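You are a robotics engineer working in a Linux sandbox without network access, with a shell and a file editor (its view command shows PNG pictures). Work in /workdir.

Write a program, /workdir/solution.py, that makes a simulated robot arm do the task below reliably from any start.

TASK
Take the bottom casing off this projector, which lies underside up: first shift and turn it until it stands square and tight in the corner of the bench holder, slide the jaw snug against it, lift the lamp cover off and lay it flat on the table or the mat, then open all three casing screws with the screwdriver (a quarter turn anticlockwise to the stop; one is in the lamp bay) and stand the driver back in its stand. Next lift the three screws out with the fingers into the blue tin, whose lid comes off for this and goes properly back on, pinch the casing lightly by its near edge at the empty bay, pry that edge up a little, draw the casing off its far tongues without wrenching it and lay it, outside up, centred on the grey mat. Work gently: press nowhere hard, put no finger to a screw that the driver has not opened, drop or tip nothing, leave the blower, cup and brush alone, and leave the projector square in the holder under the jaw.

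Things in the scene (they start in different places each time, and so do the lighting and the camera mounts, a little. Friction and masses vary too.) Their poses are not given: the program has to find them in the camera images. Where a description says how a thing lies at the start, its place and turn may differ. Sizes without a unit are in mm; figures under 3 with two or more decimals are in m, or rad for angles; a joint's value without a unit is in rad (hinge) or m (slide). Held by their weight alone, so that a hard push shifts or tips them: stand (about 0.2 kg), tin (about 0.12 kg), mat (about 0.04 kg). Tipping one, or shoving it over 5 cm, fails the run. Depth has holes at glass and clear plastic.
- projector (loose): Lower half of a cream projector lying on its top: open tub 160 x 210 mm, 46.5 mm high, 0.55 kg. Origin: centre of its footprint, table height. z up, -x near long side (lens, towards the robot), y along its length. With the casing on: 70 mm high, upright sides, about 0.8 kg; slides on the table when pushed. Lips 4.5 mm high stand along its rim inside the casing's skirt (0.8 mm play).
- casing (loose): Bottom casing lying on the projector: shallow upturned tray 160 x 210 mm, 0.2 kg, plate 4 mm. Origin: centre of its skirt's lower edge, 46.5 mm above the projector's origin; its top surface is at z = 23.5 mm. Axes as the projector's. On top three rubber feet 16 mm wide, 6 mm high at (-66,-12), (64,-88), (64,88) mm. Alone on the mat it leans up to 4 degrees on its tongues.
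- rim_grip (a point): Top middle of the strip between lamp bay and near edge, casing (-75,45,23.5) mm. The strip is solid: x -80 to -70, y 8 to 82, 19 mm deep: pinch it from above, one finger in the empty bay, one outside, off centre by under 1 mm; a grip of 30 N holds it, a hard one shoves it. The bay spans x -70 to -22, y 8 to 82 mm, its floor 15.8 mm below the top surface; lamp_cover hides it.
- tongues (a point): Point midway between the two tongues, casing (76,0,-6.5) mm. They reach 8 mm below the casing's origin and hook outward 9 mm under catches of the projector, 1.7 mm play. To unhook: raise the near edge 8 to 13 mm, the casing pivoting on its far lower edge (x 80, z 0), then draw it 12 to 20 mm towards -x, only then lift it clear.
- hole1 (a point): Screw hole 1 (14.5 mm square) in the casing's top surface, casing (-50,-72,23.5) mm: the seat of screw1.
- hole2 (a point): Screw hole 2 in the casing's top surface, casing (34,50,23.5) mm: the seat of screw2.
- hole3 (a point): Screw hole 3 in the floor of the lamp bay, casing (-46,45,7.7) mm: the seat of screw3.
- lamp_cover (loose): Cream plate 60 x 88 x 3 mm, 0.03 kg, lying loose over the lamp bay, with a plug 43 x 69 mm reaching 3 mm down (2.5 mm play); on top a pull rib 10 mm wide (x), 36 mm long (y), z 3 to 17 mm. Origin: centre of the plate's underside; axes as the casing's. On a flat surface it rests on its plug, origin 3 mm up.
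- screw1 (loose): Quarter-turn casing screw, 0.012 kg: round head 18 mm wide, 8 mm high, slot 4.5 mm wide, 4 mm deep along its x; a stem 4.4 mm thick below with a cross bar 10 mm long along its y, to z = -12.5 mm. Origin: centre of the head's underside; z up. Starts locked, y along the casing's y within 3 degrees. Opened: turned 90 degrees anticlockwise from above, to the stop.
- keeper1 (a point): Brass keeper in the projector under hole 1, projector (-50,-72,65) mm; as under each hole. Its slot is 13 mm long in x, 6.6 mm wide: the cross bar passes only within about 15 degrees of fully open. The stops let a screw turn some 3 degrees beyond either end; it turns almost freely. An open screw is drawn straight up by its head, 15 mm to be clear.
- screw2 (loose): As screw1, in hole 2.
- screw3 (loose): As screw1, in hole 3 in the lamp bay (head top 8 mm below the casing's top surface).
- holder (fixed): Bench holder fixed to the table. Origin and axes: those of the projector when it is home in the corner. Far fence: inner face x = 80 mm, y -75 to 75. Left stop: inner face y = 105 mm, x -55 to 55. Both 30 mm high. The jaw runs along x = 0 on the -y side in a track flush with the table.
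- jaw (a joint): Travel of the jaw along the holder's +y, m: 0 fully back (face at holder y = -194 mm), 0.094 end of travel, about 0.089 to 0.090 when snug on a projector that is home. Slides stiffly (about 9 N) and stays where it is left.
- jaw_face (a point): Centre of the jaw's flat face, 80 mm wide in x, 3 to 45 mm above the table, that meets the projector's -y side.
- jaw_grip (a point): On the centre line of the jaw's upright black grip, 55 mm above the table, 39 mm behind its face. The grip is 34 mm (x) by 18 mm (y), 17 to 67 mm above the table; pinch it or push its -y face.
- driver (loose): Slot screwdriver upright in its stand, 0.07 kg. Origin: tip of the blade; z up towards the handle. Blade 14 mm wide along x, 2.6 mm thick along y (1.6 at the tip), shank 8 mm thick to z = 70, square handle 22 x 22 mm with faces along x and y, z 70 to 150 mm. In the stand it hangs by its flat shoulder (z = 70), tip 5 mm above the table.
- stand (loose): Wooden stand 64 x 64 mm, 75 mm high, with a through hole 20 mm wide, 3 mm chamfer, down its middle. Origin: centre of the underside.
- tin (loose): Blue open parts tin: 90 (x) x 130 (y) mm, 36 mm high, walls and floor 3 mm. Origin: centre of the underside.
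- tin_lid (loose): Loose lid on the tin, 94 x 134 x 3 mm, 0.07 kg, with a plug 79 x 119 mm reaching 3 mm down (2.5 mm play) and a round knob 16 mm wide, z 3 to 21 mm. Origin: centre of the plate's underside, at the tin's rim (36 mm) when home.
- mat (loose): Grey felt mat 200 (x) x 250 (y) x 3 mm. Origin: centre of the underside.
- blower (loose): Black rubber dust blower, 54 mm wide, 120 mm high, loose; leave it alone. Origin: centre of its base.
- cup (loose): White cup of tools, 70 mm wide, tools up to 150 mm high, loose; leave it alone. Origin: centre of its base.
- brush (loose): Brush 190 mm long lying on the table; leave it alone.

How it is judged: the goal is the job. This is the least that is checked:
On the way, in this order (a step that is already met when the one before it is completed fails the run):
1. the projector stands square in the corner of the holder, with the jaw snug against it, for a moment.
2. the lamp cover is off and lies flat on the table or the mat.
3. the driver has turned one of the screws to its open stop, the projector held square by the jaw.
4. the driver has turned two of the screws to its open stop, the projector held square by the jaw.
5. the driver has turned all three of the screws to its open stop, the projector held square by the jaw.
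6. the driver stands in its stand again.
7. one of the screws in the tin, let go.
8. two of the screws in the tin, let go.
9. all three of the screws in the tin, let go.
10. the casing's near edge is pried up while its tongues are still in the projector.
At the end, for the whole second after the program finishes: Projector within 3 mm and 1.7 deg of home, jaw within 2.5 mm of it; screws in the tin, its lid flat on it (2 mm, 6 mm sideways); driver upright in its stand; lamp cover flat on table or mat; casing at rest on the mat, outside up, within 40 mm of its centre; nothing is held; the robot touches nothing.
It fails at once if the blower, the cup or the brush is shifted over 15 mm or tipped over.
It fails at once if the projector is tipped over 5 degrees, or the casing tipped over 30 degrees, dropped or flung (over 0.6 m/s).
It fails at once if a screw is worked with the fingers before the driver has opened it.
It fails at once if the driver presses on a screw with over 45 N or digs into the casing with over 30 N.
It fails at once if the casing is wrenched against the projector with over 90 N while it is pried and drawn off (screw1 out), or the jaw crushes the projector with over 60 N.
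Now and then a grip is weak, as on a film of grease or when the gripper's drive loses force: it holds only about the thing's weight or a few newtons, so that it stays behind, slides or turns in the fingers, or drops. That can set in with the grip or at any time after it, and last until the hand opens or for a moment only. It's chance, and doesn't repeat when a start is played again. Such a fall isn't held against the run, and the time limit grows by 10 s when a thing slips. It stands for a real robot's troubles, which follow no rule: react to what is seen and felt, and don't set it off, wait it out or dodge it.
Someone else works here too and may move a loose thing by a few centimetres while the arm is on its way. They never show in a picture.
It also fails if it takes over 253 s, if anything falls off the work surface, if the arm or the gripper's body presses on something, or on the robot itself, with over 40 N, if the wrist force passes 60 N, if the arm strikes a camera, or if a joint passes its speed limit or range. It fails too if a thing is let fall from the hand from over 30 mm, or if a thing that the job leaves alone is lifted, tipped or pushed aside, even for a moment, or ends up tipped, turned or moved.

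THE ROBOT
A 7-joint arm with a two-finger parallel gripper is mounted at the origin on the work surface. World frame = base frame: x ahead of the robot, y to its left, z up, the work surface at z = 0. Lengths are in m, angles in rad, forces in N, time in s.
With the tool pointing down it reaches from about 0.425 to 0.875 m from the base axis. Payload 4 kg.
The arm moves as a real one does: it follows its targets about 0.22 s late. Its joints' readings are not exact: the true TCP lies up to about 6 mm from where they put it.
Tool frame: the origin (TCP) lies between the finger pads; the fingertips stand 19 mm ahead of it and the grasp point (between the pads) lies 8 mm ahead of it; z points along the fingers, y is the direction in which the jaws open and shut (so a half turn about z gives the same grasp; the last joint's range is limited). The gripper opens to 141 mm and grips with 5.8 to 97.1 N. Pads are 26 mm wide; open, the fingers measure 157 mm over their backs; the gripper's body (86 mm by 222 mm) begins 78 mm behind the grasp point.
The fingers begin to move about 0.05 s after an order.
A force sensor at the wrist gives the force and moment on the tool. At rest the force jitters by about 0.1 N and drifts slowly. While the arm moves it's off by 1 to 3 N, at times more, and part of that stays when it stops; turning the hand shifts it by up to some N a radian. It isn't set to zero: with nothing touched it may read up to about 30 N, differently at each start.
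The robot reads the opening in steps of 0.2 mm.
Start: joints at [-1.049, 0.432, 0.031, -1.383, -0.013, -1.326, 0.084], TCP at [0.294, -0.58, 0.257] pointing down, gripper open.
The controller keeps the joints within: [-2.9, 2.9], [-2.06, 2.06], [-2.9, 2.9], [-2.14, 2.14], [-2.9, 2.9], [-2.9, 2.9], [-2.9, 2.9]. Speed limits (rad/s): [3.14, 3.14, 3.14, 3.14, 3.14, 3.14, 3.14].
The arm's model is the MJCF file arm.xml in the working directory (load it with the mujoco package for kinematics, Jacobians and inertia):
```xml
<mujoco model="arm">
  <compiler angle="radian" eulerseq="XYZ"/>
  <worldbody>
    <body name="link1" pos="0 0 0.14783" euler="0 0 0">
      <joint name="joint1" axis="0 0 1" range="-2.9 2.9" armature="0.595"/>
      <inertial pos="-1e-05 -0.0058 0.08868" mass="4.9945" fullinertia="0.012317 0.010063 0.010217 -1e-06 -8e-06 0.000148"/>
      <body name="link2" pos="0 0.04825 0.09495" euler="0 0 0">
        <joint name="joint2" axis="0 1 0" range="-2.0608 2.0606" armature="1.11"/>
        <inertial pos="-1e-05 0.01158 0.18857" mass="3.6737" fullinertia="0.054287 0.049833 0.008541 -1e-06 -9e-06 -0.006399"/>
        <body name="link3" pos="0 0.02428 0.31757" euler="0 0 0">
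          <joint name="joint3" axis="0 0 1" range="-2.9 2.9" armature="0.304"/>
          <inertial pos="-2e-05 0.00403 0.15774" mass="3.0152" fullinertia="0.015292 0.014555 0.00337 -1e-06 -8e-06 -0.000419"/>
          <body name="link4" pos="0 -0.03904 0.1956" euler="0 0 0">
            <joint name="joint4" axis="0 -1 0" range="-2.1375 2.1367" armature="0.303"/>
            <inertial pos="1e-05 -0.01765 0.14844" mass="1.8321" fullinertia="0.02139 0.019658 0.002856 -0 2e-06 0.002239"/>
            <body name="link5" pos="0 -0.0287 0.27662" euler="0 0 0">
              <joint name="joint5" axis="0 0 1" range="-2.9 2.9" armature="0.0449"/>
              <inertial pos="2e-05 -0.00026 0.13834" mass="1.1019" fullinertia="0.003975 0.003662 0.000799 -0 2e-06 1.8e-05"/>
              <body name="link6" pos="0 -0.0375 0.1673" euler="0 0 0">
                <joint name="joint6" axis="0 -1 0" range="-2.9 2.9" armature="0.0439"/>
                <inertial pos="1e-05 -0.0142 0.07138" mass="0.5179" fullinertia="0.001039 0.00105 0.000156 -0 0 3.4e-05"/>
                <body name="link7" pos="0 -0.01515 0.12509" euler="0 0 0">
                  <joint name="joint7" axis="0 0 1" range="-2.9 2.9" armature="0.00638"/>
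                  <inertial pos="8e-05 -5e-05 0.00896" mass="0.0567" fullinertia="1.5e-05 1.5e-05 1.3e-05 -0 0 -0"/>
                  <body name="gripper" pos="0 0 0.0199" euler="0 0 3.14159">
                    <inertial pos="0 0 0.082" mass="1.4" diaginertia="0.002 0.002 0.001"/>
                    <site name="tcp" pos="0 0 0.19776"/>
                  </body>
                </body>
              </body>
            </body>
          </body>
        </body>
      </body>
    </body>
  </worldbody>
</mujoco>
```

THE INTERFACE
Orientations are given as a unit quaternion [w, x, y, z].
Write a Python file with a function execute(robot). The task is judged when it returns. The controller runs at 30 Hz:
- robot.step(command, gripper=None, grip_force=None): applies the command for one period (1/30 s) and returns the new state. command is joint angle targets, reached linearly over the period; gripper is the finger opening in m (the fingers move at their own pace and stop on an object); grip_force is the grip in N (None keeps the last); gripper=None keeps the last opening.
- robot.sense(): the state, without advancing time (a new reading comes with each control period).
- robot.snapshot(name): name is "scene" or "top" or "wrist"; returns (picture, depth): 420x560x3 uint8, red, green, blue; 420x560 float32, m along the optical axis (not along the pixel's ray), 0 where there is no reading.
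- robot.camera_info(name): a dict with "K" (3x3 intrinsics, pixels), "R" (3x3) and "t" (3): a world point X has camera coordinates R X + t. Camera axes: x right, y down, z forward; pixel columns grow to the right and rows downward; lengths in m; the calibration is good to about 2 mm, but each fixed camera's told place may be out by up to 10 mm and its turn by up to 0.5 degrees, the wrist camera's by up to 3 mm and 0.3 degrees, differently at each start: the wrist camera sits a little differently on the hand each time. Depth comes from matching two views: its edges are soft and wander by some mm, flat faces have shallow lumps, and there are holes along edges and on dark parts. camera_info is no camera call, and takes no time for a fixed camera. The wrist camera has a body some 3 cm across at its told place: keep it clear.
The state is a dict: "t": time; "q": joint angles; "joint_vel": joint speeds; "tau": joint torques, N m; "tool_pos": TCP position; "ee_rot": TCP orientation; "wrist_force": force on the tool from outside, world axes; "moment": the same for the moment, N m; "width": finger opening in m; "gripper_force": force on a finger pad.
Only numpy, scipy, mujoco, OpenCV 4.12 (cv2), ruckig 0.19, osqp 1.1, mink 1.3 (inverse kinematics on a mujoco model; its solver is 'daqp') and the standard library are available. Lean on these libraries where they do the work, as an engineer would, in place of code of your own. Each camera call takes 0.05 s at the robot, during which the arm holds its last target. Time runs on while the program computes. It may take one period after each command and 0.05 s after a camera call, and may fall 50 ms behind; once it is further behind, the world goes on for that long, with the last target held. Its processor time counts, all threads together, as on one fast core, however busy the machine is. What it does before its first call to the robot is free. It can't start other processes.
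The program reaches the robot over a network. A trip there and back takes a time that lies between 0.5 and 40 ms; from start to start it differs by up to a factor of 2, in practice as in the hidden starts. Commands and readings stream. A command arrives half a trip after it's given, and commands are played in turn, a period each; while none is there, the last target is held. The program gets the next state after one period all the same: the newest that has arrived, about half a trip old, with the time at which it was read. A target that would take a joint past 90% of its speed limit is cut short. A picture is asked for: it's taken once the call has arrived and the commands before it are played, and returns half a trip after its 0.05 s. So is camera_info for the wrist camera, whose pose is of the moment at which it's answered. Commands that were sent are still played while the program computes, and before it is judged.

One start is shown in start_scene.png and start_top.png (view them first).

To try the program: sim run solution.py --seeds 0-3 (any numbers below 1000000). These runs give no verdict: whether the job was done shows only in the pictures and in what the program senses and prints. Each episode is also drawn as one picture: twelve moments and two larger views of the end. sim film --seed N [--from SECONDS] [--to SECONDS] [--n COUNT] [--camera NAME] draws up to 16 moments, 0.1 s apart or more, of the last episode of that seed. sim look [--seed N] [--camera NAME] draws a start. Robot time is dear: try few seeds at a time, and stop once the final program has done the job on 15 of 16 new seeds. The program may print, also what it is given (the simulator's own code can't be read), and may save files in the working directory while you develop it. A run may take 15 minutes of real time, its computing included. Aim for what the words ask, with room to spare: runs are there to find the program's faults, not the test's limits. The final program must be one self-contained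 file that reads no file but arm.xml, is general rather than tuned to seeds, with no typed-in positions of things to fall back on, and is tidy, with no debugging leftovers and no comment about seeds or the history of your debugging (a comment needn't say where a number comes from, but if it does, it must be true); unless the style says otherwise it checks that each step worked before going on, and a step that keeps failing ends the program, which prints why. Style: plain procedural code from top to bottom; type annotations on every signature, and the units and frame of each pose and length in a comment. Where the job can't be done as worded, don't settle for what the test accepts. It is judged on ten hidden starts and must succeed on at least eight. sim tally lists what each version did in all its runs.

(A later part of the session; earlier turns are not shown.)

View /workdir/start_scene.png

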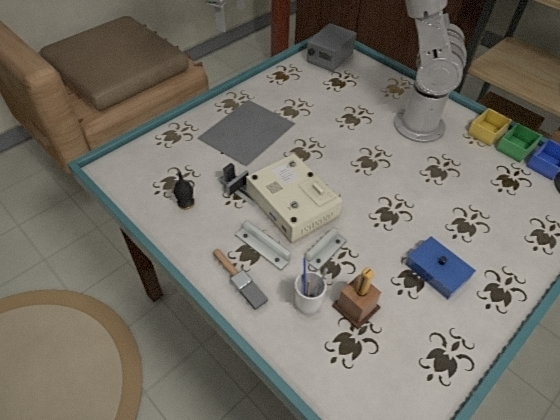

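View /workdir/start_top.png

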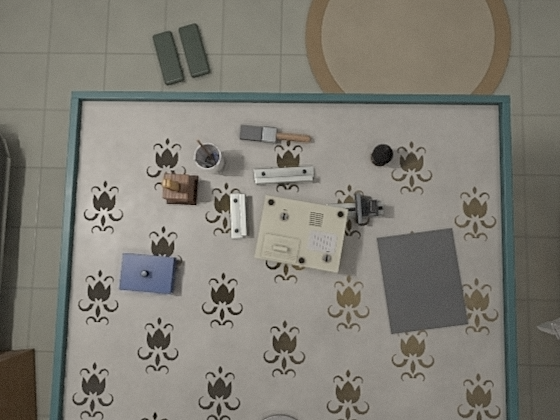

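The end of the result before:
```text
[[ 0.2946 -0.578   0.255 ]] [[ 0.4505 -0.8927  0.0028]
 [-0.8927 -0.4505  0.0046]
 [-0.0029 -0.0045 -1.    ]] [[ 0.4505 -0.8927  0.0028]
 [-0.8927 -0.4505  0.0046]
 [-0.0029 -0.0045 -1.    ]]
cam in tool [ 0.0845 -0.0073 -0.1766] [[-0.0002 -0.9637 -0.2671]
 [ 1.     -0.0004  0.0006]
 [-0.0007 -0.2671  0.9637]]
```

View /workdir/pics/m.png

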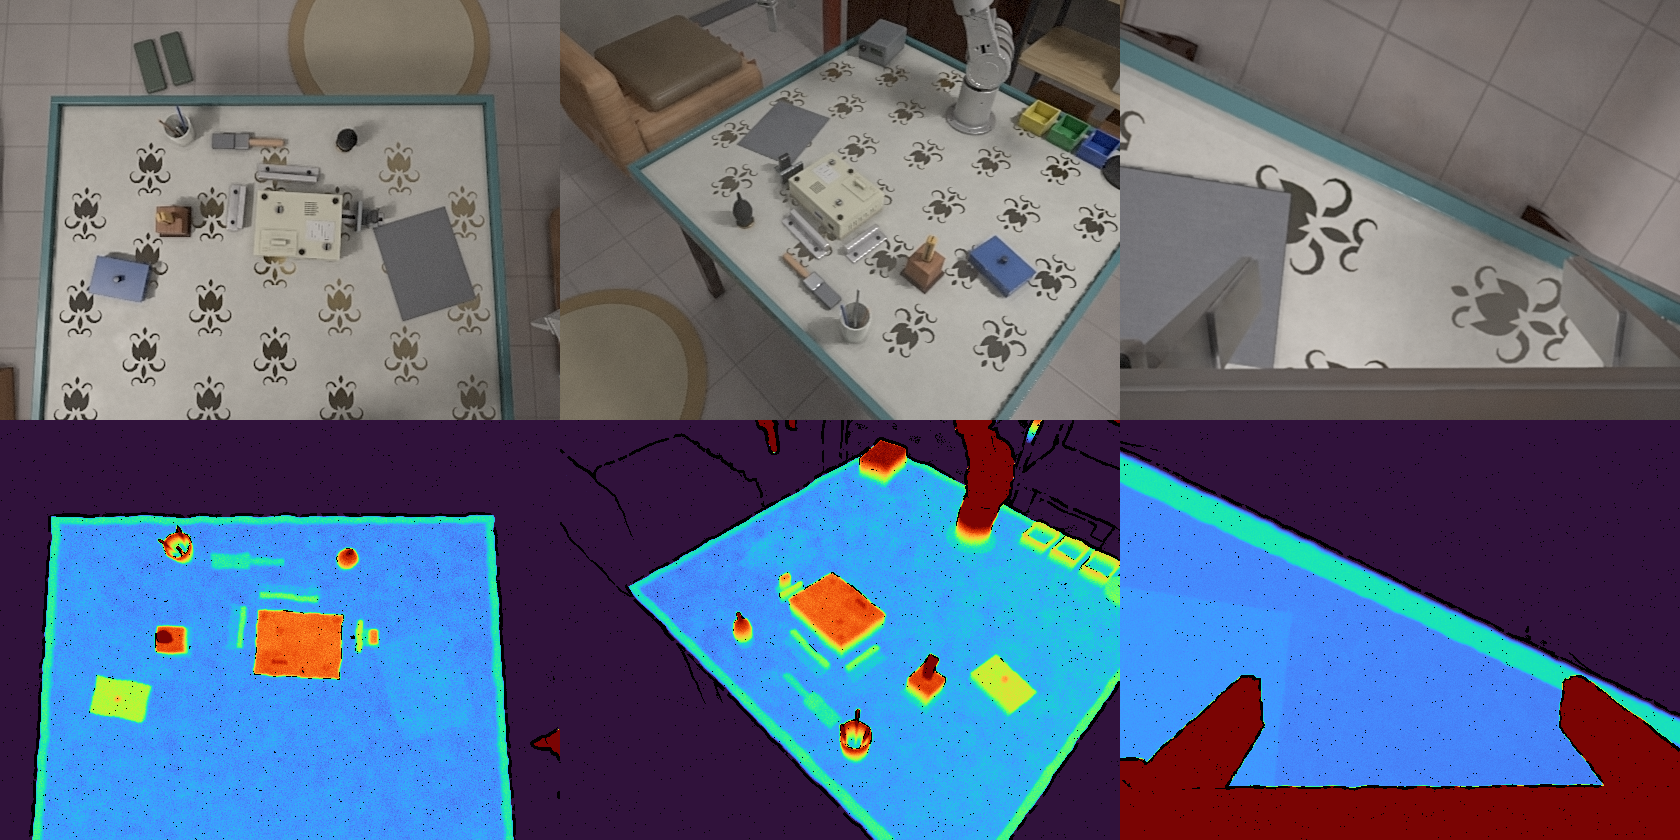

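```bash
cd /workdir; cat > dev/base.py <<'E'
import numpy as np, mujoco, mink, ruckig, cv2, pickle, time
from types import SimpleNamespace
from scipy.spatial.transform import Rotation
DT=1/30
def rot(p):
    return (Rotation.from_euler('ZX',[p[3],np.pi+p[4]])).as_matrix()
def connect(robot_):
    model=mujoco.MjModel.from_xml_path('/workdir/arm.xml')
    cfg=mink.Configuration(model)
    task=mink.FrameTask('tcp','site',position_cost=1.0,orientation_cost=0.5)
    post=mink.PostureTask(model,cost=np.array([0,0,0.05,0,0,0,0]));post.set_target(np.zeros(7))
    s=robot_.sense();cfg.update(np.array(s['q']))
    post.set_target(np.array(s['q']))
    R=Rotation.from_quat(s['ee_rot'],scalar_first=True).as_matrix()
    return SimpleNamespace(robot=robot_,cfg=cfg,task=task,post=post,lim=[mink.ConfigurationLimit(model)],s=s,pose=np.r_[s['tool_pos'],np.arctan2(R[1,0],R[0,0]),0],log=[],shots=[])
def send(a,p,w=None,f=None):
    a.task.set_target(mink.SE3.from_rotation_and_translation(mink.SO3.from_matrix(rot(p)),p[:3]))
    for _ in range(2):
        a.cfg.integrate_inplace(mink.solve_ik(a.cfg,[a.task,a.post],1.0,'daqp',1e-9,limits=a.lim),1.0)
    a.pose=np.array(p);a.s=a.robot.step(a.cfg.q.copy(),w,f);a.log.append(dict(a.s,cmd=a.pose.copy(),qc=a.cfg.q.copy()))
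def move(a,goal,v=0.4,acc=1.2,w=None,stop=None):
    goal=np.array(goal,float);d=goal-a.pose;p0=a.pose.copy()
    L=max(np.linalg.norm(d[:3]),abs(d[3])*0.2,abs(d[4])*0.4,1e-6)
    i=ruckig.InputParameter(1);i.current_position=[0];i.target_position=[L];i.max_velocity=[v];i.max_acceleration=[acc];i.max_jerk=[acc*8]
    tr=ruckig.Trajectory(1);ruckig.Ruckig(1).calculate(i,tr)
    for k in range(1,int(tr.duration/DT)+2):
        send(a,p0+d*tr.at_time(min(k*DT,tr.duration))[0][0]/L,w)
        if stop and stop(): return True
def wait(a,t,w=None,f=None):
    for _ in range(round(t/DT)): send(a,a.pose,w,f)
def shot(a,n='wrist',tag=''):
    im,dp=a.robot.snapshot(n);c=a.robot.camera_info(n);a.shots.append(dict(n=n,tag=tag,im=im,dp=dp,c=c,s=a.robot.sense(),cmd=a.pose.copy()))
E
cat > dev/p1.py <<'E'
def execute(robot):
    a=connect(robot);h=np.pi/2
    shot(a,'top');shot(a,'scene')
    def v(p,w=None):
        move(a,list(p)+[0],w=w);wait(a,0.7);shot(a)
    v([0.62,-0.04,0.30,0])
    v([0.62,-0.04,0.2,0])
    v([0.60,0.0,0.14,0],0.03)
    v([0.60,0.0,0.14,-h])
    v([0.60,0.0,0.14,h])
    v([0.60,0.0,0.14,h],0.0)
    v([0.60,0.0,0.22,h],0.14)
    v([0.60,0.25,0.22,h])
    v([0.60,0.25,0.22,0])
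    v([0.45,0.38,0.14,0])
    v([0.62,-0.2,0.2,0])
    v([0.5,-0.4,0.25,0])
    v([0.45,-0.05,0.12,0],0.0)
    v([0.45,-0.05,0.035,0])
    f0=a.s['wrist_force'].copy()
    move(a,[0.45,-0.05,0.0,0,0],v=0.005,stop=lambda:a.s['wrist_force'][2]-f0[2]>8)
    wait(a,1.0);shot(a)
    move(a,[0.45,-0.05,0.1,0,0]);wait(a,0.5)
    wait(a,1.5,0.14);wait(a,1.5,0.0,30)
    pickle.dump((a.log,a.shots),open('/workdir/data/p1.pkl','wb'))
E
cat dev/base.py dev/p1.py > dev/run.py; time sim run dev/run.py --seeds 0
cat > dev/mont.py <<'E'
import cv2,numpy as np
def mont(ims,cols=3,fn='/workdir/pics/m.png'):
    ims=list(ims)
    H=max(i.shape[0] for i in ims);W=max(i.shape[1] for i in ims)
    ims=[cv2.copyMakeBorder(i if i.ndim==3 else cv2.cvtColor(i,cv2.COLOR_GRAY2BGR),0,H-i.shape[0],0,W-i.shape[1],0) for i in ims]
    while len(ims)%cols: ims.append(np.zeros_like(ims[0]))
    cv2.imwrite(fn,np.vstack([np.hstack(ims[i:i+cols]) for i in range(0,len(ims),cols)]))
E
cd dev; python -c "
import pickle;from mont import *
l,s=pickle.load(open('../data/p1.pkl','rb'))
mont([x['im'][...,::-1] for x in s[2:11]]);mont([x['im'][...,::-1] for x in s[11:]],fn='../pics/m2.png')"
```

View /workdir/pics/m.png

View /workdir/pics/m2.png

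```text
seed 0: ran (37.65 s, 0.07 s of it while the program computed)
  peaks (forces smoothed over 0.04 s; joint_speed as a share of its limit): {'wrist_N': 18.43, 'joint_speed': 0.65}
seed 0 drawn, picture: /workdir/pics/film_2_0.png
1 run

real	0m44.922s
user	0m0.027s
sys	0m0.007s
```

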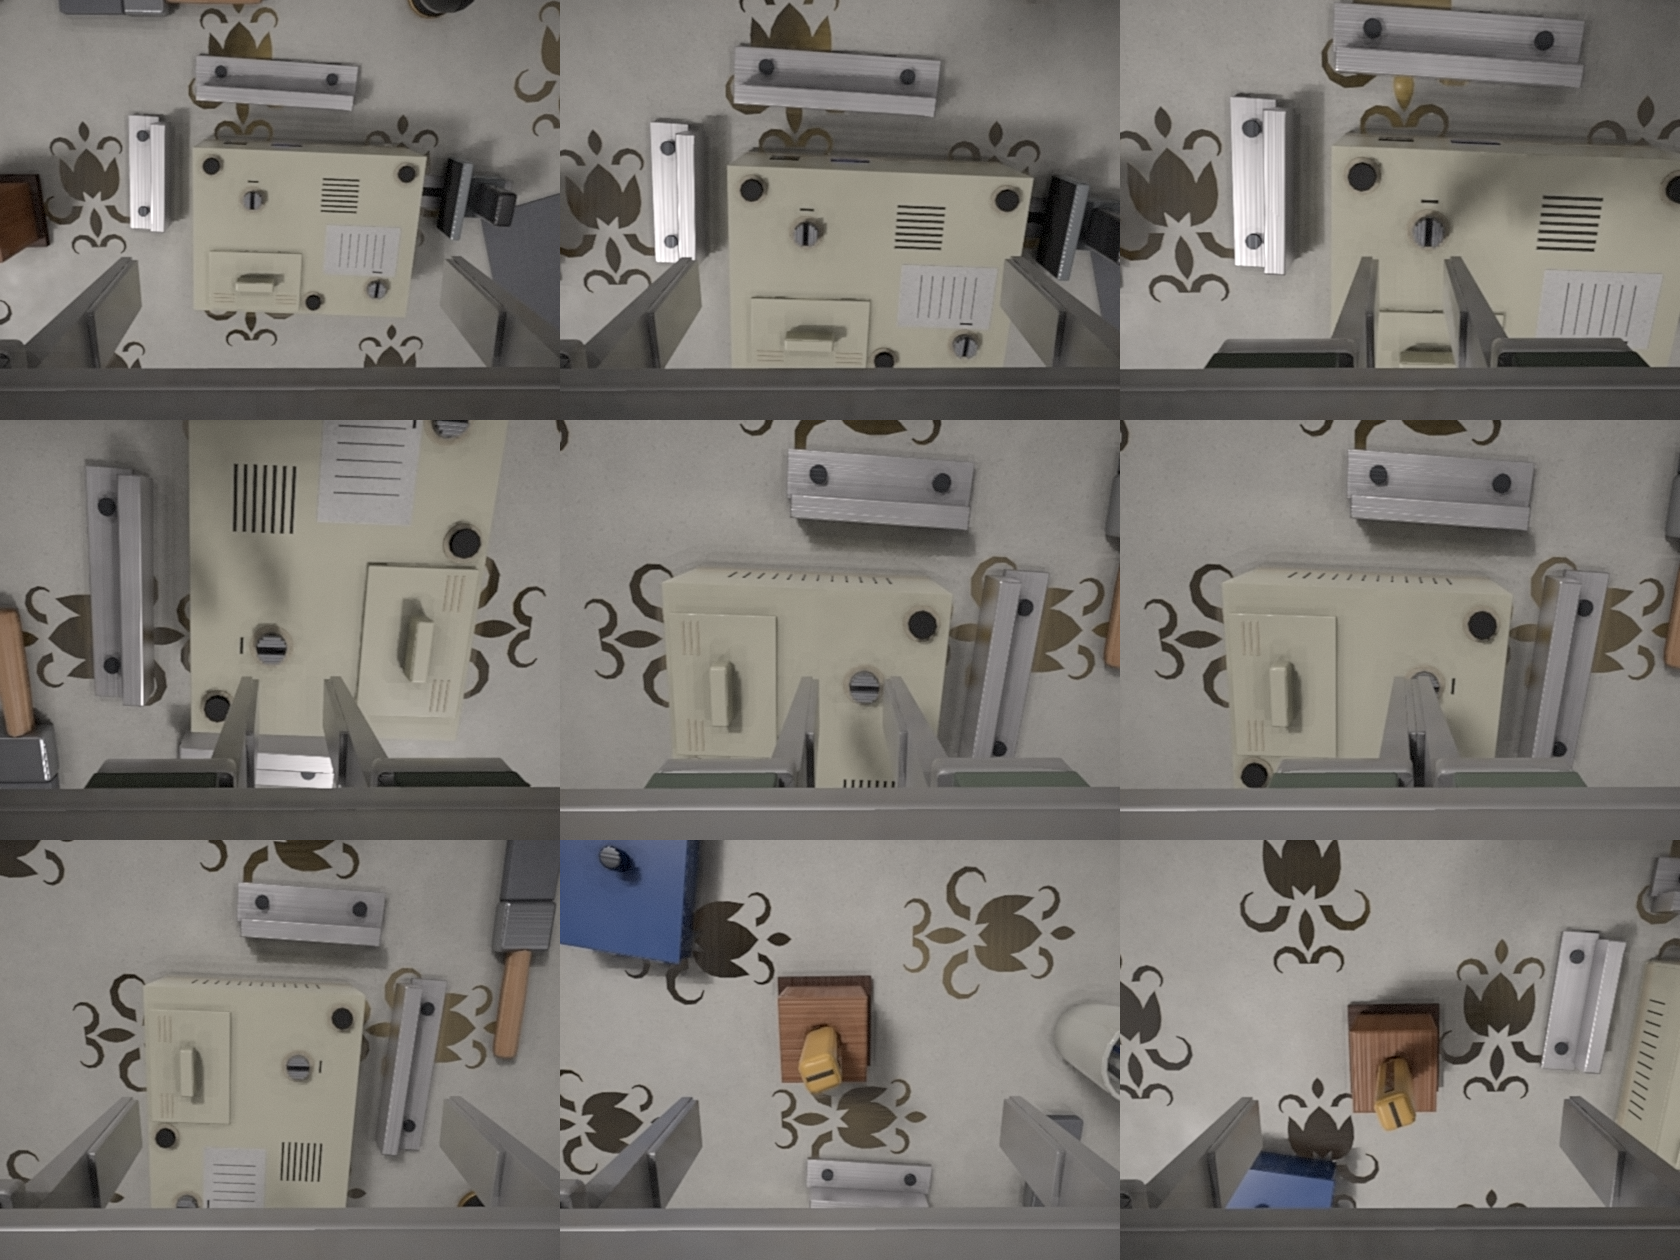

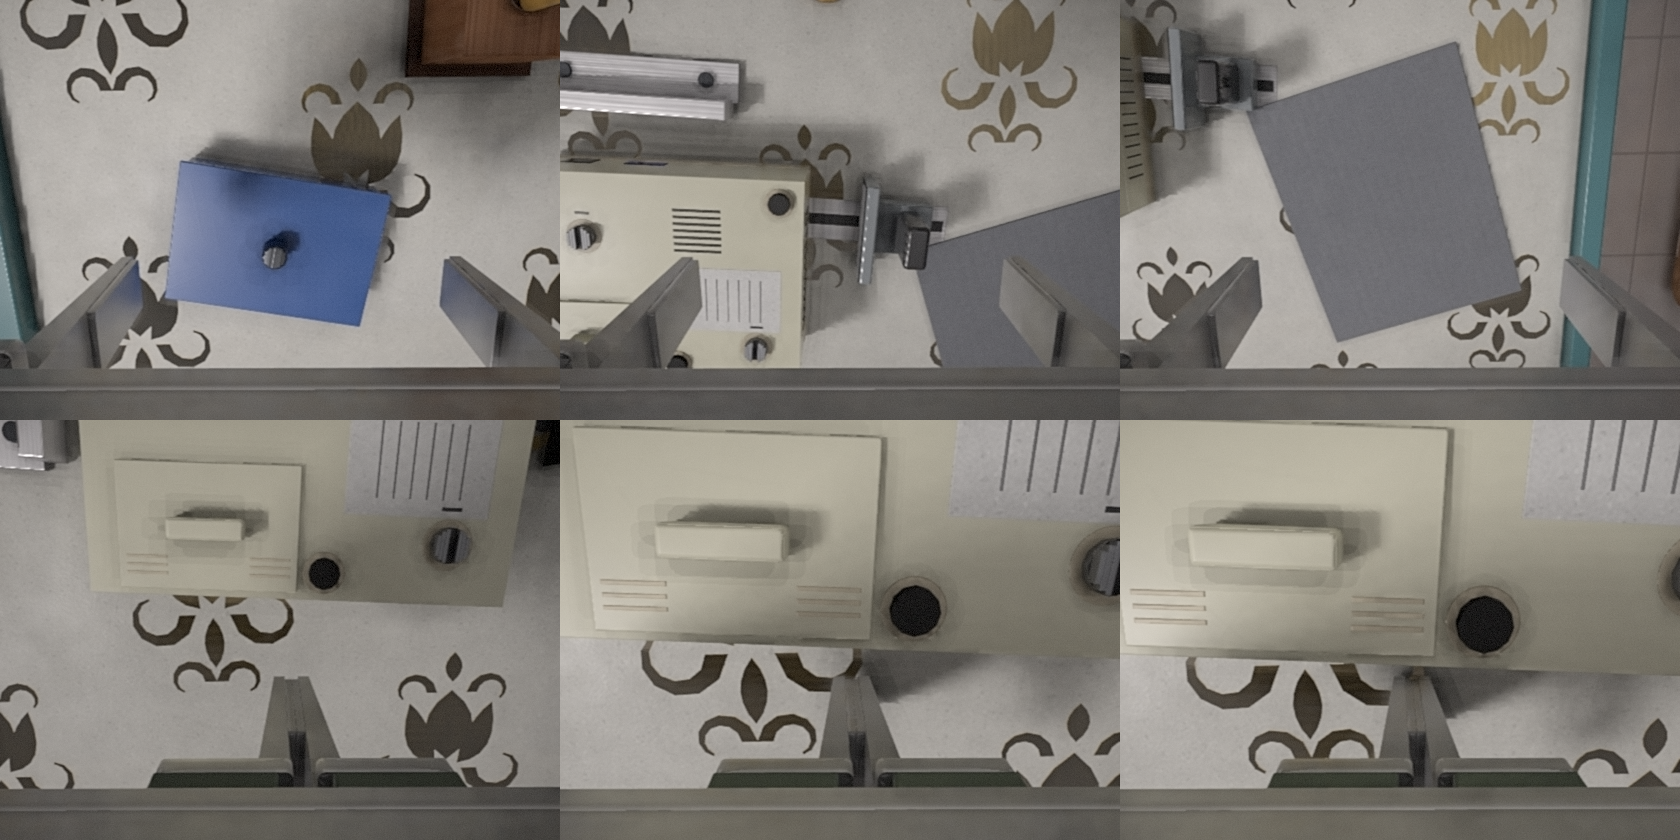

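```bash
cd /workdir/dev; cat >> mont.py <<'E'
def plot(t,rows,fn='/workdir/pics/p.png',W=1500,H=190):
    out=[]
    cols=[(0,0,220),(0,150,0),(220,0,0),(0,0,0),(200,0,200),(0,160,200),(120,120,120)]
    t=np.array(t)
    for name,y in rows:
        y=np.array(y,float).reshape(len(t),-1);im=np.full((H,W,3),255,np.uint8)
        lo,hi=np.nanmin(y),np.nanmax(y);hi+=1e-9
        X=lambda tt:70+(tt-t[0])/(t[-1]-t[0])*(W-80);Y=lambda v:H-18-(v-lo)/(hi-lo)*(H-34)
        for v in np.linspace(lo,hi,5):
            cv2.line(im,(70,int(Y(v))),(W,int(Y(v))),(225,225,225));cv2.putText(im,f'{v:.3g}',(2,int(Y(v))+4),0,0.42,(0,0,0))
        st=[s for s in (0.2,0.5,1,2,5,10,20) if (t[-1]-t[0])/s<26][0]
        for tt in np.arange(np.ceil(t[0]/st)*st,t[-1],st):
            cv2.line(im,(int(X(tt)),0),(int(X(tt)),H-14),(225,225,225));cv2.putText(im,f'{tt:.4g}',(int(X(tt))-10,H-3),0,0.4,(0,0,0))
        for k in range(y.shape[1]):
            cv2.polylines(im,[np.c_[X(t),Y(y[:,k])].astype(np.int32)],False,cols[k],1,cv2.LINE_AA)
        cv2.putText(im,name,(80,12),0,0.5,(0,0,0));out.append(im)
    cv2.imwrite(fn,np.vstack(out))
E
cat > a1.py <<'E'
import pickle;from mont import *
np.set_printoptions(precision=2,suppress=True,linewidth=160)
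l,s=pickle.load(open('../data/p1.pkl','rb'))
g=lambda k:np.array([x[k] for x in l])
t=g('t');e=(g('tool_pos')-g('cmd')[:,:3])*1e3
plot(t,[('pos',g('tool_pos')),('err',np.clip(e,-2,2)),('qerr',np.clip((g('q')-g('qc'))*1e3,-4,4)),('F',g('wrist_force')),('M',g('moment')),('w',g('width')),('gf',g('gripper_force'))])
i=np.argmax(g('wrist_force')[:,2]>g('wrist_force')[:,2].max()-1)
for k in range(i-16,i+14): print(f'{t[k]:.2f}',g('cmd')[k,:3]*1e3,g('tool_pos')[k]*1e3,l[k]['wrist_force'],l[k]['moment'])
for k in range(8,75,2): print(f'{t[k]:.2f}',g('cmd')[k,:3]*1e3,g('tool_pos')[k]*1e3)
print(g('width')[-95:]*1e3,g('gripper_force')[-30:])
E
python a1.py
```

View /workdir/pics/p.png

```text
30.77 [450.   -50.    18.45] [450.39 -50.03  19.75] [  0.95   5.66 -10.09] [ 0.13 -0.03  0.01]
30.80 [450.   -50.    18.28] [450.4  -50.03  19.59] [  1.13   5.57 -10.21] [ 0.11 -0.03 -0.  ]
30.83 [450.   -50.    18.11] [450.4  -50.04  19.43] [  1.43   5.63 -10.08] [ 0.14 -0.02  0.01]
30.87 [450.   -50.    17.95] [450.41 -50.04  19.26] [ 1.13  5.51 -9.89] [ 0.12 -0.03  0.01]
30.90 [450.   -50.    17.78] [450.42 -50.04  19.1 ] [ 1.12  5.48 -9.13] [ 0.14 -0.04  0.  ]
30.93 [450.   -50.    17.61] [450.42 -50.04  19.07] [ 0.84  5.76 -5.35] [ 0.19 -0.05  0.01]
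30.97 [450.   -50.    17.45] [450.41 -50.03  19.05] [ 0.71  5.81 -2.82] [ 0.19 -0.04  0.  ]
31.00 [450.   -50.    17.28] [450.41 -50.03  19.05] [ 0.72  5.65 -1.7 ] [ 0.19  0.01 -0.  ]
31.03 [450.   -50.    17.28] [450.41 -50.02  19.03] [ 0.73  5.57 -0.85] [ 0.17 -0.01 -0.02]
31.07 [450.   -50.    17.28] [450.4  -50.02  19.02] [0.78 5.64 1.56] [ 0.17 -0.    0.  ]
31.10 [450.   -50.    17.28] [450.39 -50.02  19.  ] [0.69 5.72 3.53] [ 0.19 -0.04 -0.02]
31.13 [450.   -50.    17.28] [450.4  -50.01  19.  ] [0.33 5.6  4.51] [ 0.18  0.07 -0.02]
31.17 [450.   -50.    17.28] [450.39 -50.01  18.99] [0.22 5.69 5.96] [ 0.19  0.09 -0.02]
31.20 [450.   -50.    17.28] [450.39 -50.01  18.98] [0.16 5.79 6.55] [ 0.2   0.11 -0.01]
31.23 [450.   -50.    17.28] [450.4  -50.    18.98] [0.2  5.95 7.11] [ 0.21  0.15 -0.01]
31.27 [450.   -50.    17.28] [450.39 -50.01  18.98] [0.03 5.76 7.37] [ 0.21  0.15 -0.04]
31.30 [450.   -50.    17.28] [450.39 -50.    18.97] [-0.15  5.85  7.81] [ 0.21  0.18 -0.03]
31.33 [450.   -50.    17.28] [450.39 -50.01  18.98] [-0.08  5.89  7.95] [ 0.22  0.17 -0.03]
31.37 [450.   -50.    17.28] [450.39 -50.    18.98] [-0.15  5.81  8.02] [ 0.23  0.2  -0.03]
31.40 [450.   -50.    17.28] [450.39 -50.    18.97] [-0.17  5.82  8.14] [ 0.23  0.19 -0.04]
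31.43 [450.   -50.    17.28] [450.39 -50.01  18.98] [-0.17  5.76  8.11] [ 0.23  0.19 -0.03]
31.47 [450.   -50.    17.28] [450.39 -50.    18.97] [-0.29  5.92  8.26] [ 0.22  0.21 -0.04]
31.50 [450.   -50.    17.28] [450.39 -50.    18.97] [-0.14  5.88  8.26] [ 0.23  0.22 -0.02]
31.53 [450.   -50.    17.28] [450.39 -50.    18.97] [-0.13  5.81  8.28] [ 0.22  0.2  -0.03]
31.57 [450.   -50.    17.28] [450.39 -50.    18.98] [-0.19  5.77  8.43] [ 0.22  0.2  -0.04]
31.60 [450.   -50.    17.28] [450.39 -50.    18.97] [-0.18  5.77  8.27] [ 0.22  0.21 -0.02]
31.63 [450.   -50.    17.28] [450.39 -50.    18.97] [-0.17  5.79  8.28] [ 0.23  0.2  -0.03]
31.67 [450.   -50.    17.28] [450.39 -50.    18.97] [-0.28  5.83  8.28] [ 0.22  0.23 -0.04]
31.70 [450.   -50.    17.28] [450.39 -50.    18.97] [-0.16  5.86  8.31] [ 0.22  0.23 -0.03]
31.73 [450.   -50.    17.28] [450.38 -50.    18.97] [-0.09  5.9   8.43] [ 0.22  0.21 -0.02]
0.44 [ 312.44 -548.42  257.51] [ 294.11 -576.5   255.35]
0.51 [ 323.6  -529.98  259.05] [ 297.18 -571.79  255.52]
0.57 [ 336.74 -508.25  260.86] [ 302.36 -563.68  256.1 ]
0.64 [ 350.49 -485.52  262.76] [ 310.01 -551.75  257.18]
0.71 [ 364.26 -462.76  264.67] [ 320.05 -536.19  258.69]
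0.78 [ 378.03 -440.    266.57] [ 331.72 -517.83  260.49]
0.84 [ 391.8  -417.24  268.47] [ 344.45 -497.62  262.43]
0.91 [ 405.56 -394.48  270.37] [ 357.68 -476.33  264.41]
0.97 [ 419.33 -371.72  272.27] [ 371.31 -454.28  266.35]
1.04 [ 433.1  -348.96  274.18] [ 385.04 -431.89  268.28]
1.11 [ 446.87 -326.21  276.08] [ 398.83 -409.3   270.19]
1.18 [ 460.63 -303.45  277.98] [ 412.78 -386.59  272.08]
1.24 [ 474.4  -280.69  279.88] [ 427.04 -363.91  273.98]
1.31 [ 488.17 -257.93  281.79] [ 441.5  -341.13  275.88]
1.38 [ 501.94 -235.17  283.69] [ 455.57 -317.9   277.77]
1.44 [ 515.7  -212.41  285.59] [ 469.55 -294.49  279.53]
1.51 [ 529.47 -189.65  287.49] [ 482.22 -270.28  280.06]
1.57 [ 543.24 -166.9   289.39] [ 494.8  -246.86  281.77]
1.64 [ 557.   -144.14  291.3 ] [ 507.86 -224.24  285.22]
1.71 [ 570.77 -121.38  293.2 ] [ 521.42 -201.35  287.63]
1.77 [584.38 -98.88 295.08] [ 534.96 -178.56  289.75]
1.84 [596.73 -78.47 296.78] [ 548.51 -155.79  291.76]
1.91 [606.57 -62.2  298.14] [ 562.04 -133.06  293.73]
1.98 [613.66 -50.47 299.12] [ 575.41 -110.97  295.58]
2.04 [618.   -43.3  299.72] [587.37 -90.55 297.27]
2.11 [619.75 -40.42 299.96] [597.34 -72.94 298.63]
2.17 [620. -40. 300.] [605.13 -58.79 299.67]
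2.24 [620. -40. 300.] [610.62 -48.81 300.38]
2.31 [620. -40. 300.] [614.27 -43.68 300.66]
2.38 [620. -40. 300.] [616.51 -41.24 300.64]
2.44 [620. -40. 300.] [617.86 -40.29 300.49]
2.51 [620. -40. 300.] [618.68 -40.09 300.32]
2.58 [620. -40. 300.] [619.17 -40.13 300.18]
2.64 [620. -40. 300.] [619.49 -40.13 300.08]
[  0.43   0.43   0.43   0.43   0.43   0.43   0.43   1.49   4.47   8.09  12.57  17.04  21.51  26.2   31.1   35.78  40.47  45.16  49.84  54.53  59.43  64.11
  68.8   73.48  78.38  83.07  87.76  92.44  97.13 102.03 106.71 111.4  116.08 120.98 125.67 130.36 134.83 137.39 138.66 139.3  139.73 139.94 139.94 139.94
 139.94 139.94 139.94 139.94 139.94 139.94 139.94 139.94 138.88 136.11 132.27 128.01 123.54 118.85 114.17 109.48 104.8  100.11  95.21  90.52  85.84  81.15
  76.25  71.57  66.88  62.2   57.51  52.61  47.93  43.24  38.55  33.65  28.97  24.28  19.6   14.91  10.01   5.54   2.77   1.28   0.64   0.43   0.43   0.43
   0.43   0.43   0.43   0.43   0.43   0.43   0.43] [0. 0. 0. 0. 0. 0. 0. 0. 0. 0. 0. 0. 0. 0. 0. 0. 0. 0. 0. 0. 0. 0. 0. 0. 0. 0. 0. 0. 0. 0.]
```

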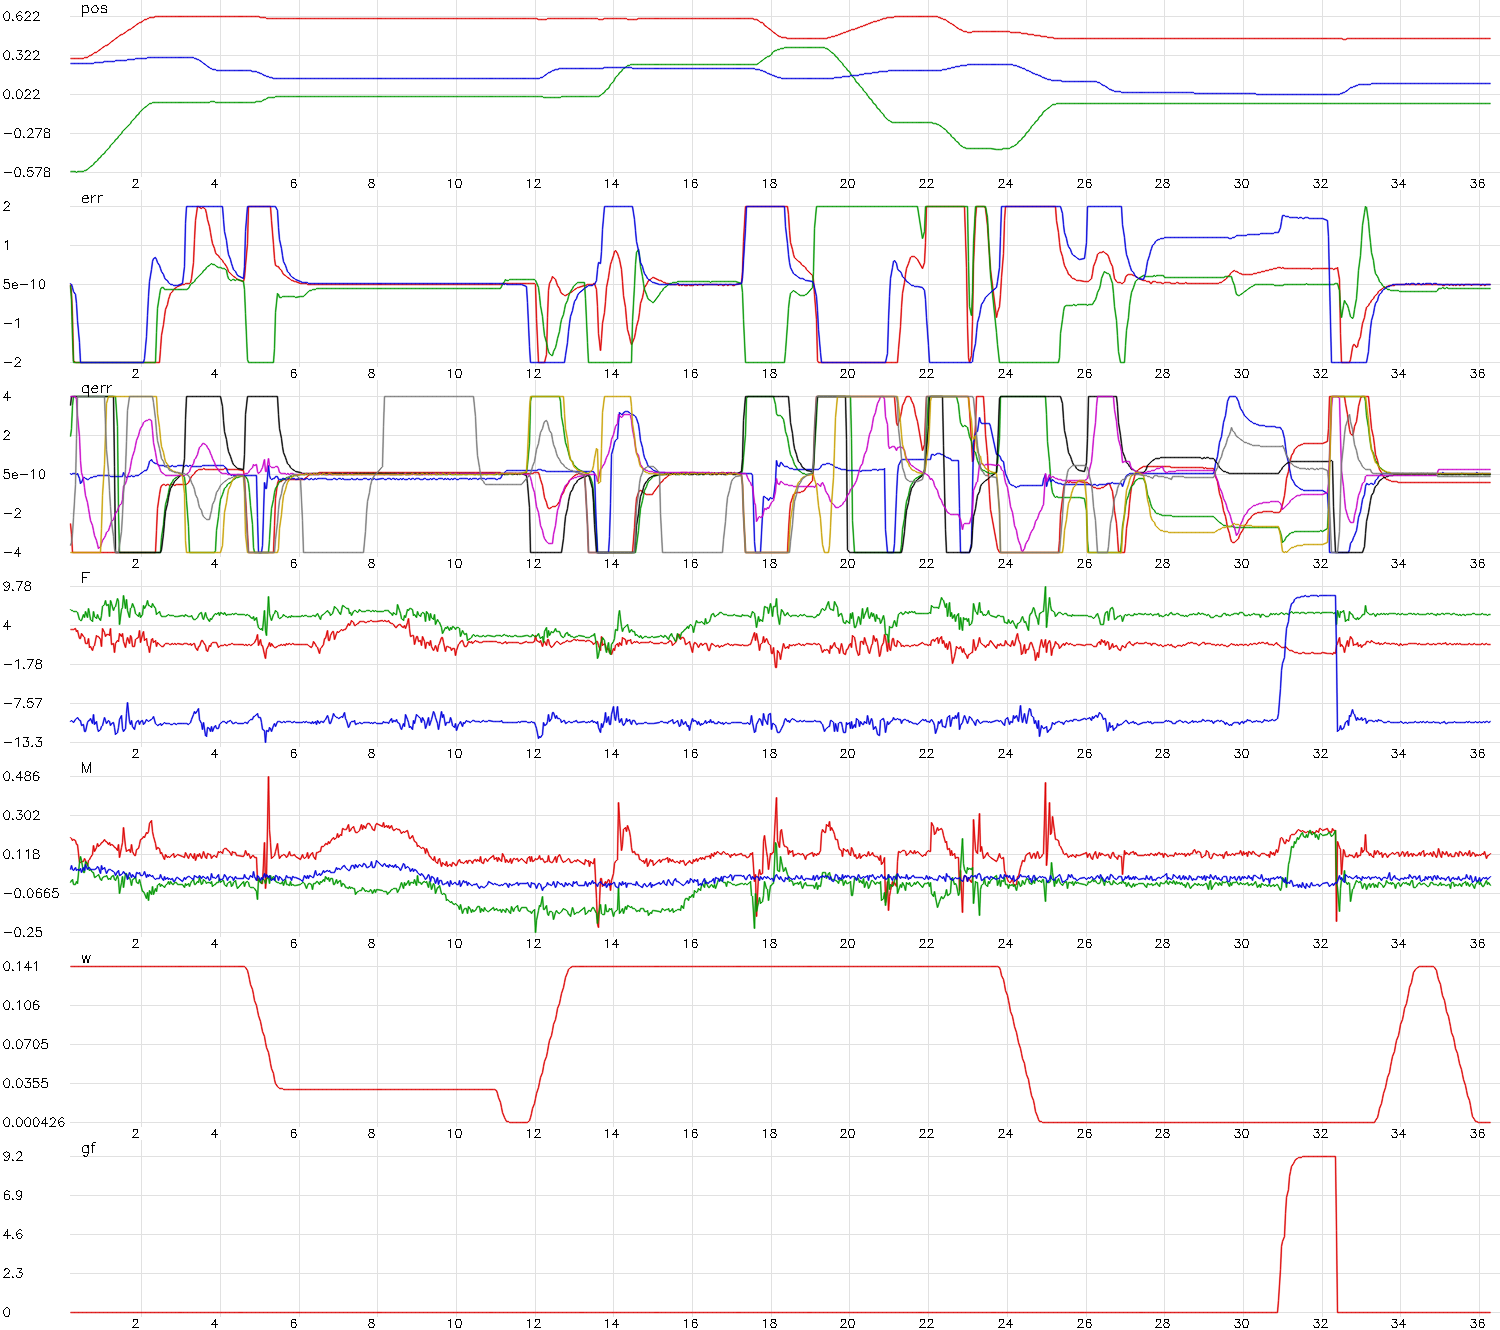

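```bash
cd /workdir/dev; cat > a2.py <<'E'
import pickle;from mont import *
from scipy.spatial.transform import Rotation as Ro
np.set_printoptions(precision=2,suppress=True,linewidth=160)
l,S=pickle.load(open('../data/p1.pkl','rb'))
v,u=np.mgrid[:420,:560]
hs=[]
for k,x in enumerate(S):
    c=x['c'];K=c['K'];s=x['s'];dp=x['dp'];Rt=Ro.from_quat(s['ee_rot'],scalar_first=True).as_matrix();C=-c['R'].T@c['t']
    ray=np.stack([(u-K[0,2])/K[0,0],(v-K[1,2])/K[1,1],np.ones_like(dp)],-1)@c['R'];W=C+ray*dp[...,None]
    m=(dp>0)&(abs(W[...,2])<0.008)
    A=np.c_[W[m][:,:2]-W[m][:,:2].mean(0),np.ones(m.sum())];pl=np.linalg.lstsq(A,W[m][:,2])[0]
    m2=(dp>0)&(abs(W[...,2]-0.07)<0.005)
    print(k,x['cmd'],'cam',Rt.T@(C-s['tool_pos'])*1e3,Ro.from_matrix(Rt.T@c['R'].T).as_euler('xyz',True),'plane',pl*1e3,'sd',np.std(A@pl-W[m][:,2])*1e3,'top',np.median(W[m2][:,2])*1e3)
    if x['n']!='wrist':continue
    g=cv2.cvtColor(x['im'],cv2.COLOR_RGB2GRAY)
    n,lab,st,ce=cv2.connectedComponentsWithStats(cv2.morphologyEx((g<50).astype(np.uint8),cv2.MORPH_OPEN,np.ones((5,5))))
    for i in range(1,n):
        mm=lab==i;d=mm&(dp>0)
        if st[i,4]<100 or d.sum()<5: continue
        z=np.median(W[d][:,2])
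        if abs(z-0.076)<0.005:
            r=ray[mm].mean(0);print('    ',(C+r*(0.076-C[2])/r[2])*1e3,z*1e3,st[i,4],d.sum())
    h=cv2.applyColorMap((np.clip((W[...,2]+0.01)/0.1,0,1)*255).astype(np.uint8),cv2.COLORMAP_TURBO);h[dp==0]=0;hs.append(h)
mont([hs[i] for i in (1,2,4,7,9,10)])
for k in (4,7,14):
    cv2.imwrite(f'../pics/c{k}.png',cv2.resize(S[k]['im'][190:380,190:400,::-1],None,fx=3,fy=3,interpolation=cv2.INTER_CUBIC))
mont([cv2.imread(f'../pics/c{k}.png') for k in (4,7,14)],fn='../pics/m2.png')
E
python a2.py
```

View /workdir/pics/m.png

View /workdir/pics/m2.png

```text
0 [ 0.29 -0.58  0.26 -1.1   0.  ] cam [-404.35 -429.02 -946.54] [ 6.9   0.36 27.36] plane [-1.36  1.03  3.46] sd 2.333320019148024 top 72.7532419310103
1 [ 0.29 -0.58  0.26 -1.1   0.  ] cam [ -578.45 -1255.76  -738.39] [ 38.86   0.54 162.4 ] plane [-3.1   3.92  4.84] sd 1.9672093756140319 top 72.78556456324358
2 [ 0.62 -0.04  0.3   0.    0.  ] cam [  84.5    -7.32 -176.53] [-15.49   0.04  90.01] plane [1.46 2.31 0.92] sd 1.677171707313309 top 70.33645229745139
     [639.44  24.76  76.  ] 76.27089929185446 194 190
     [ 631.99 -149.73   76.  ] 75.94716818314218 200 185
     [506.57 -68.84  76.  ] 75.74259787694842 153 129
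3 [ 0.62 -0.04  0.2  -0.    0.  ] cam [  84.5    -7.33 -176.53] [-15.49   0.04  90.01] plane [0.96 3.43 0.94] sd 1.9037078707927266 top 70.1197435154294
     [639.54  24.49  76.  ] 76.21836417879754 361 360
     [ 632.15 -149.46   76.  ] 75.43953198003666 375 347
     [508.26 -68.72  76.  ] 75.54016592083984 239 221
4 [0.6  0.   0.14 0.   0.  ] cam [  84.51   -7.32 -176.54] [-15.49   0.04  90.01] plane [6.17 2.66 1.23] sd 2.1046740889126645 top 69.85112003313611
     [641.02  25.39  76.  ] 75.98174071564826 399 393
     [ 632.42 -143.76   76.  ] 74.49635567844493 297 210
     [608.53 -11.06  76.  ] 74.3513028142924 169 169
5 [ 0.6   0.    0.14 -1.57  0.  ] cam [  84.51   -7.32 -176.53] [-15.49   0.04  90.01] plane [8.6  3.2  0.85] sd 1.8186608384951504 top 70.08721197065876
     [508.98 -68.07  76.  ] 74.93373230154586 692 668
     [609.95  -9.25  76.  ] 74.63830848428815 162 145
     [641.39  25.28  76.  ] 76.1132510414111 481 460
6 [0.6  0.   0.14 1.57 0.  ] cam [  84.51   -7.33 -176.53] [-15.49   0.04  90.01] plane [1.69 0.08 0.7 ] sd 1.9165960472086514 top 70.52770477783275
     [639.9   23.72  76.  ] 75.66430894837147 584 546
7 [0.6  0.   0.14 1.57 0.  ] cam [  84.5    -7.32 -176.53] [-15.49   0.04  90.01] plane [1.6  0.42 0.7 ] sd 1.9047328361354552 top 70.53251657368672
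     [639.96  23.82  76.  ] 75.6811737004704 585 573
     [507.46 -69.3   76.  ] 75.96749170153336 485 355
8 [0.6  0.   0.22 1.57 0.  ] cam [  84.51   -7.32 -176.53] [-15.49   0.04  90.01] plane [ 1.13 -0.77  0.77] sd 1.7399921799740934 top 70.60965378229133
     [640.13  23.32  76.  ] 75.89132280664032 316 292
     [507.18 -70.11  76.  ] 76.0727442928967 278 276
9 [0.6  0.25 0.22 1.57 0.  ] cam [  84.49   -7.32 -176.53] [-15.49   0.04  90.01] plane [-0.55 -2.57  0.43] sd 1.2890093080434282 top 74.2769510038451
10 [0.6  0.25 0.22 0.   0.  ] cam [  84.51   -7.32 -176.53] [-15.49   0.04  90.01] plane [1.42 2.5  0.66] sd 1.4539195166385075 top 73.28976759471581
     [592.21 248.1   76.  ] 74.98965781671768 238 235
11 [0.45 0.38 0.14 0.   0.  ] cam [  84.52   -7.31 -176.53] [-15.49   0.04  90.01] plane [1.37 5.02 0.35] sd 1.202617219616897 top 74.05516152222994
     [573.71 269.61  76.  ] 73.58797512203977 204 191
     [571.43 258.01  76.  ] 74.17042608006393 106 104
12 [ 0.62 -0.2   0.2   0.    0.  ] cam [  84.52   -7.39 -176.53] [-15.49   0.04  90.01] plane [-3.61  4.16  0.88] sd 1.6611933743183807 top 70.44317836359565
13 [ 0.5  -0.4   0.25  0.    0.  ] cam [  84.57   -7.4  -176.53] [-15.49   0.03  90.01] plane [-0.08  0.25  1.48] sd 1.6458894634313161 top 67.25270061640354
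14 [ 0.45 -0.05  0.12  0.    0.  ] cam [  84.5    -7.32 -176.53] [-15.49   0.04  90.01] plane [3.85 3.13 0.31] sd 0.9796998463190341 top 70.61182588604278
     [ 517.98 -128.2    76.  ] 74.51837505609492 314 291
     [504.75 -66.88  76.  ] 75.89939404426266 760 686
15 [ 0.45 -0.05  0.04  0.    0.  ] cam [  84.51   -7.32 -176.53] [-15.49   0.04  90.01] plane [1.99 3.43 0.09] sd 0.8500725932223613 top 71.01920211079782
     [ 512.94 -127.01   76.  ] 74.05431772731458 142 133
     [504.88 -66.56  76.  ] 75.6240030977941 1995 1785
16 [ 0.45 -0.05  0.02  0.    0.  ] cam [  84.51   -7.33 -176.53] [-15.49   0.04  90.01] plane [3.37 3.71 0.12] sd 0.8935122830145494 top 72.02430789147348
     [504.99 -66.54  76.  ] 75.61915161196686 2520 2202
```

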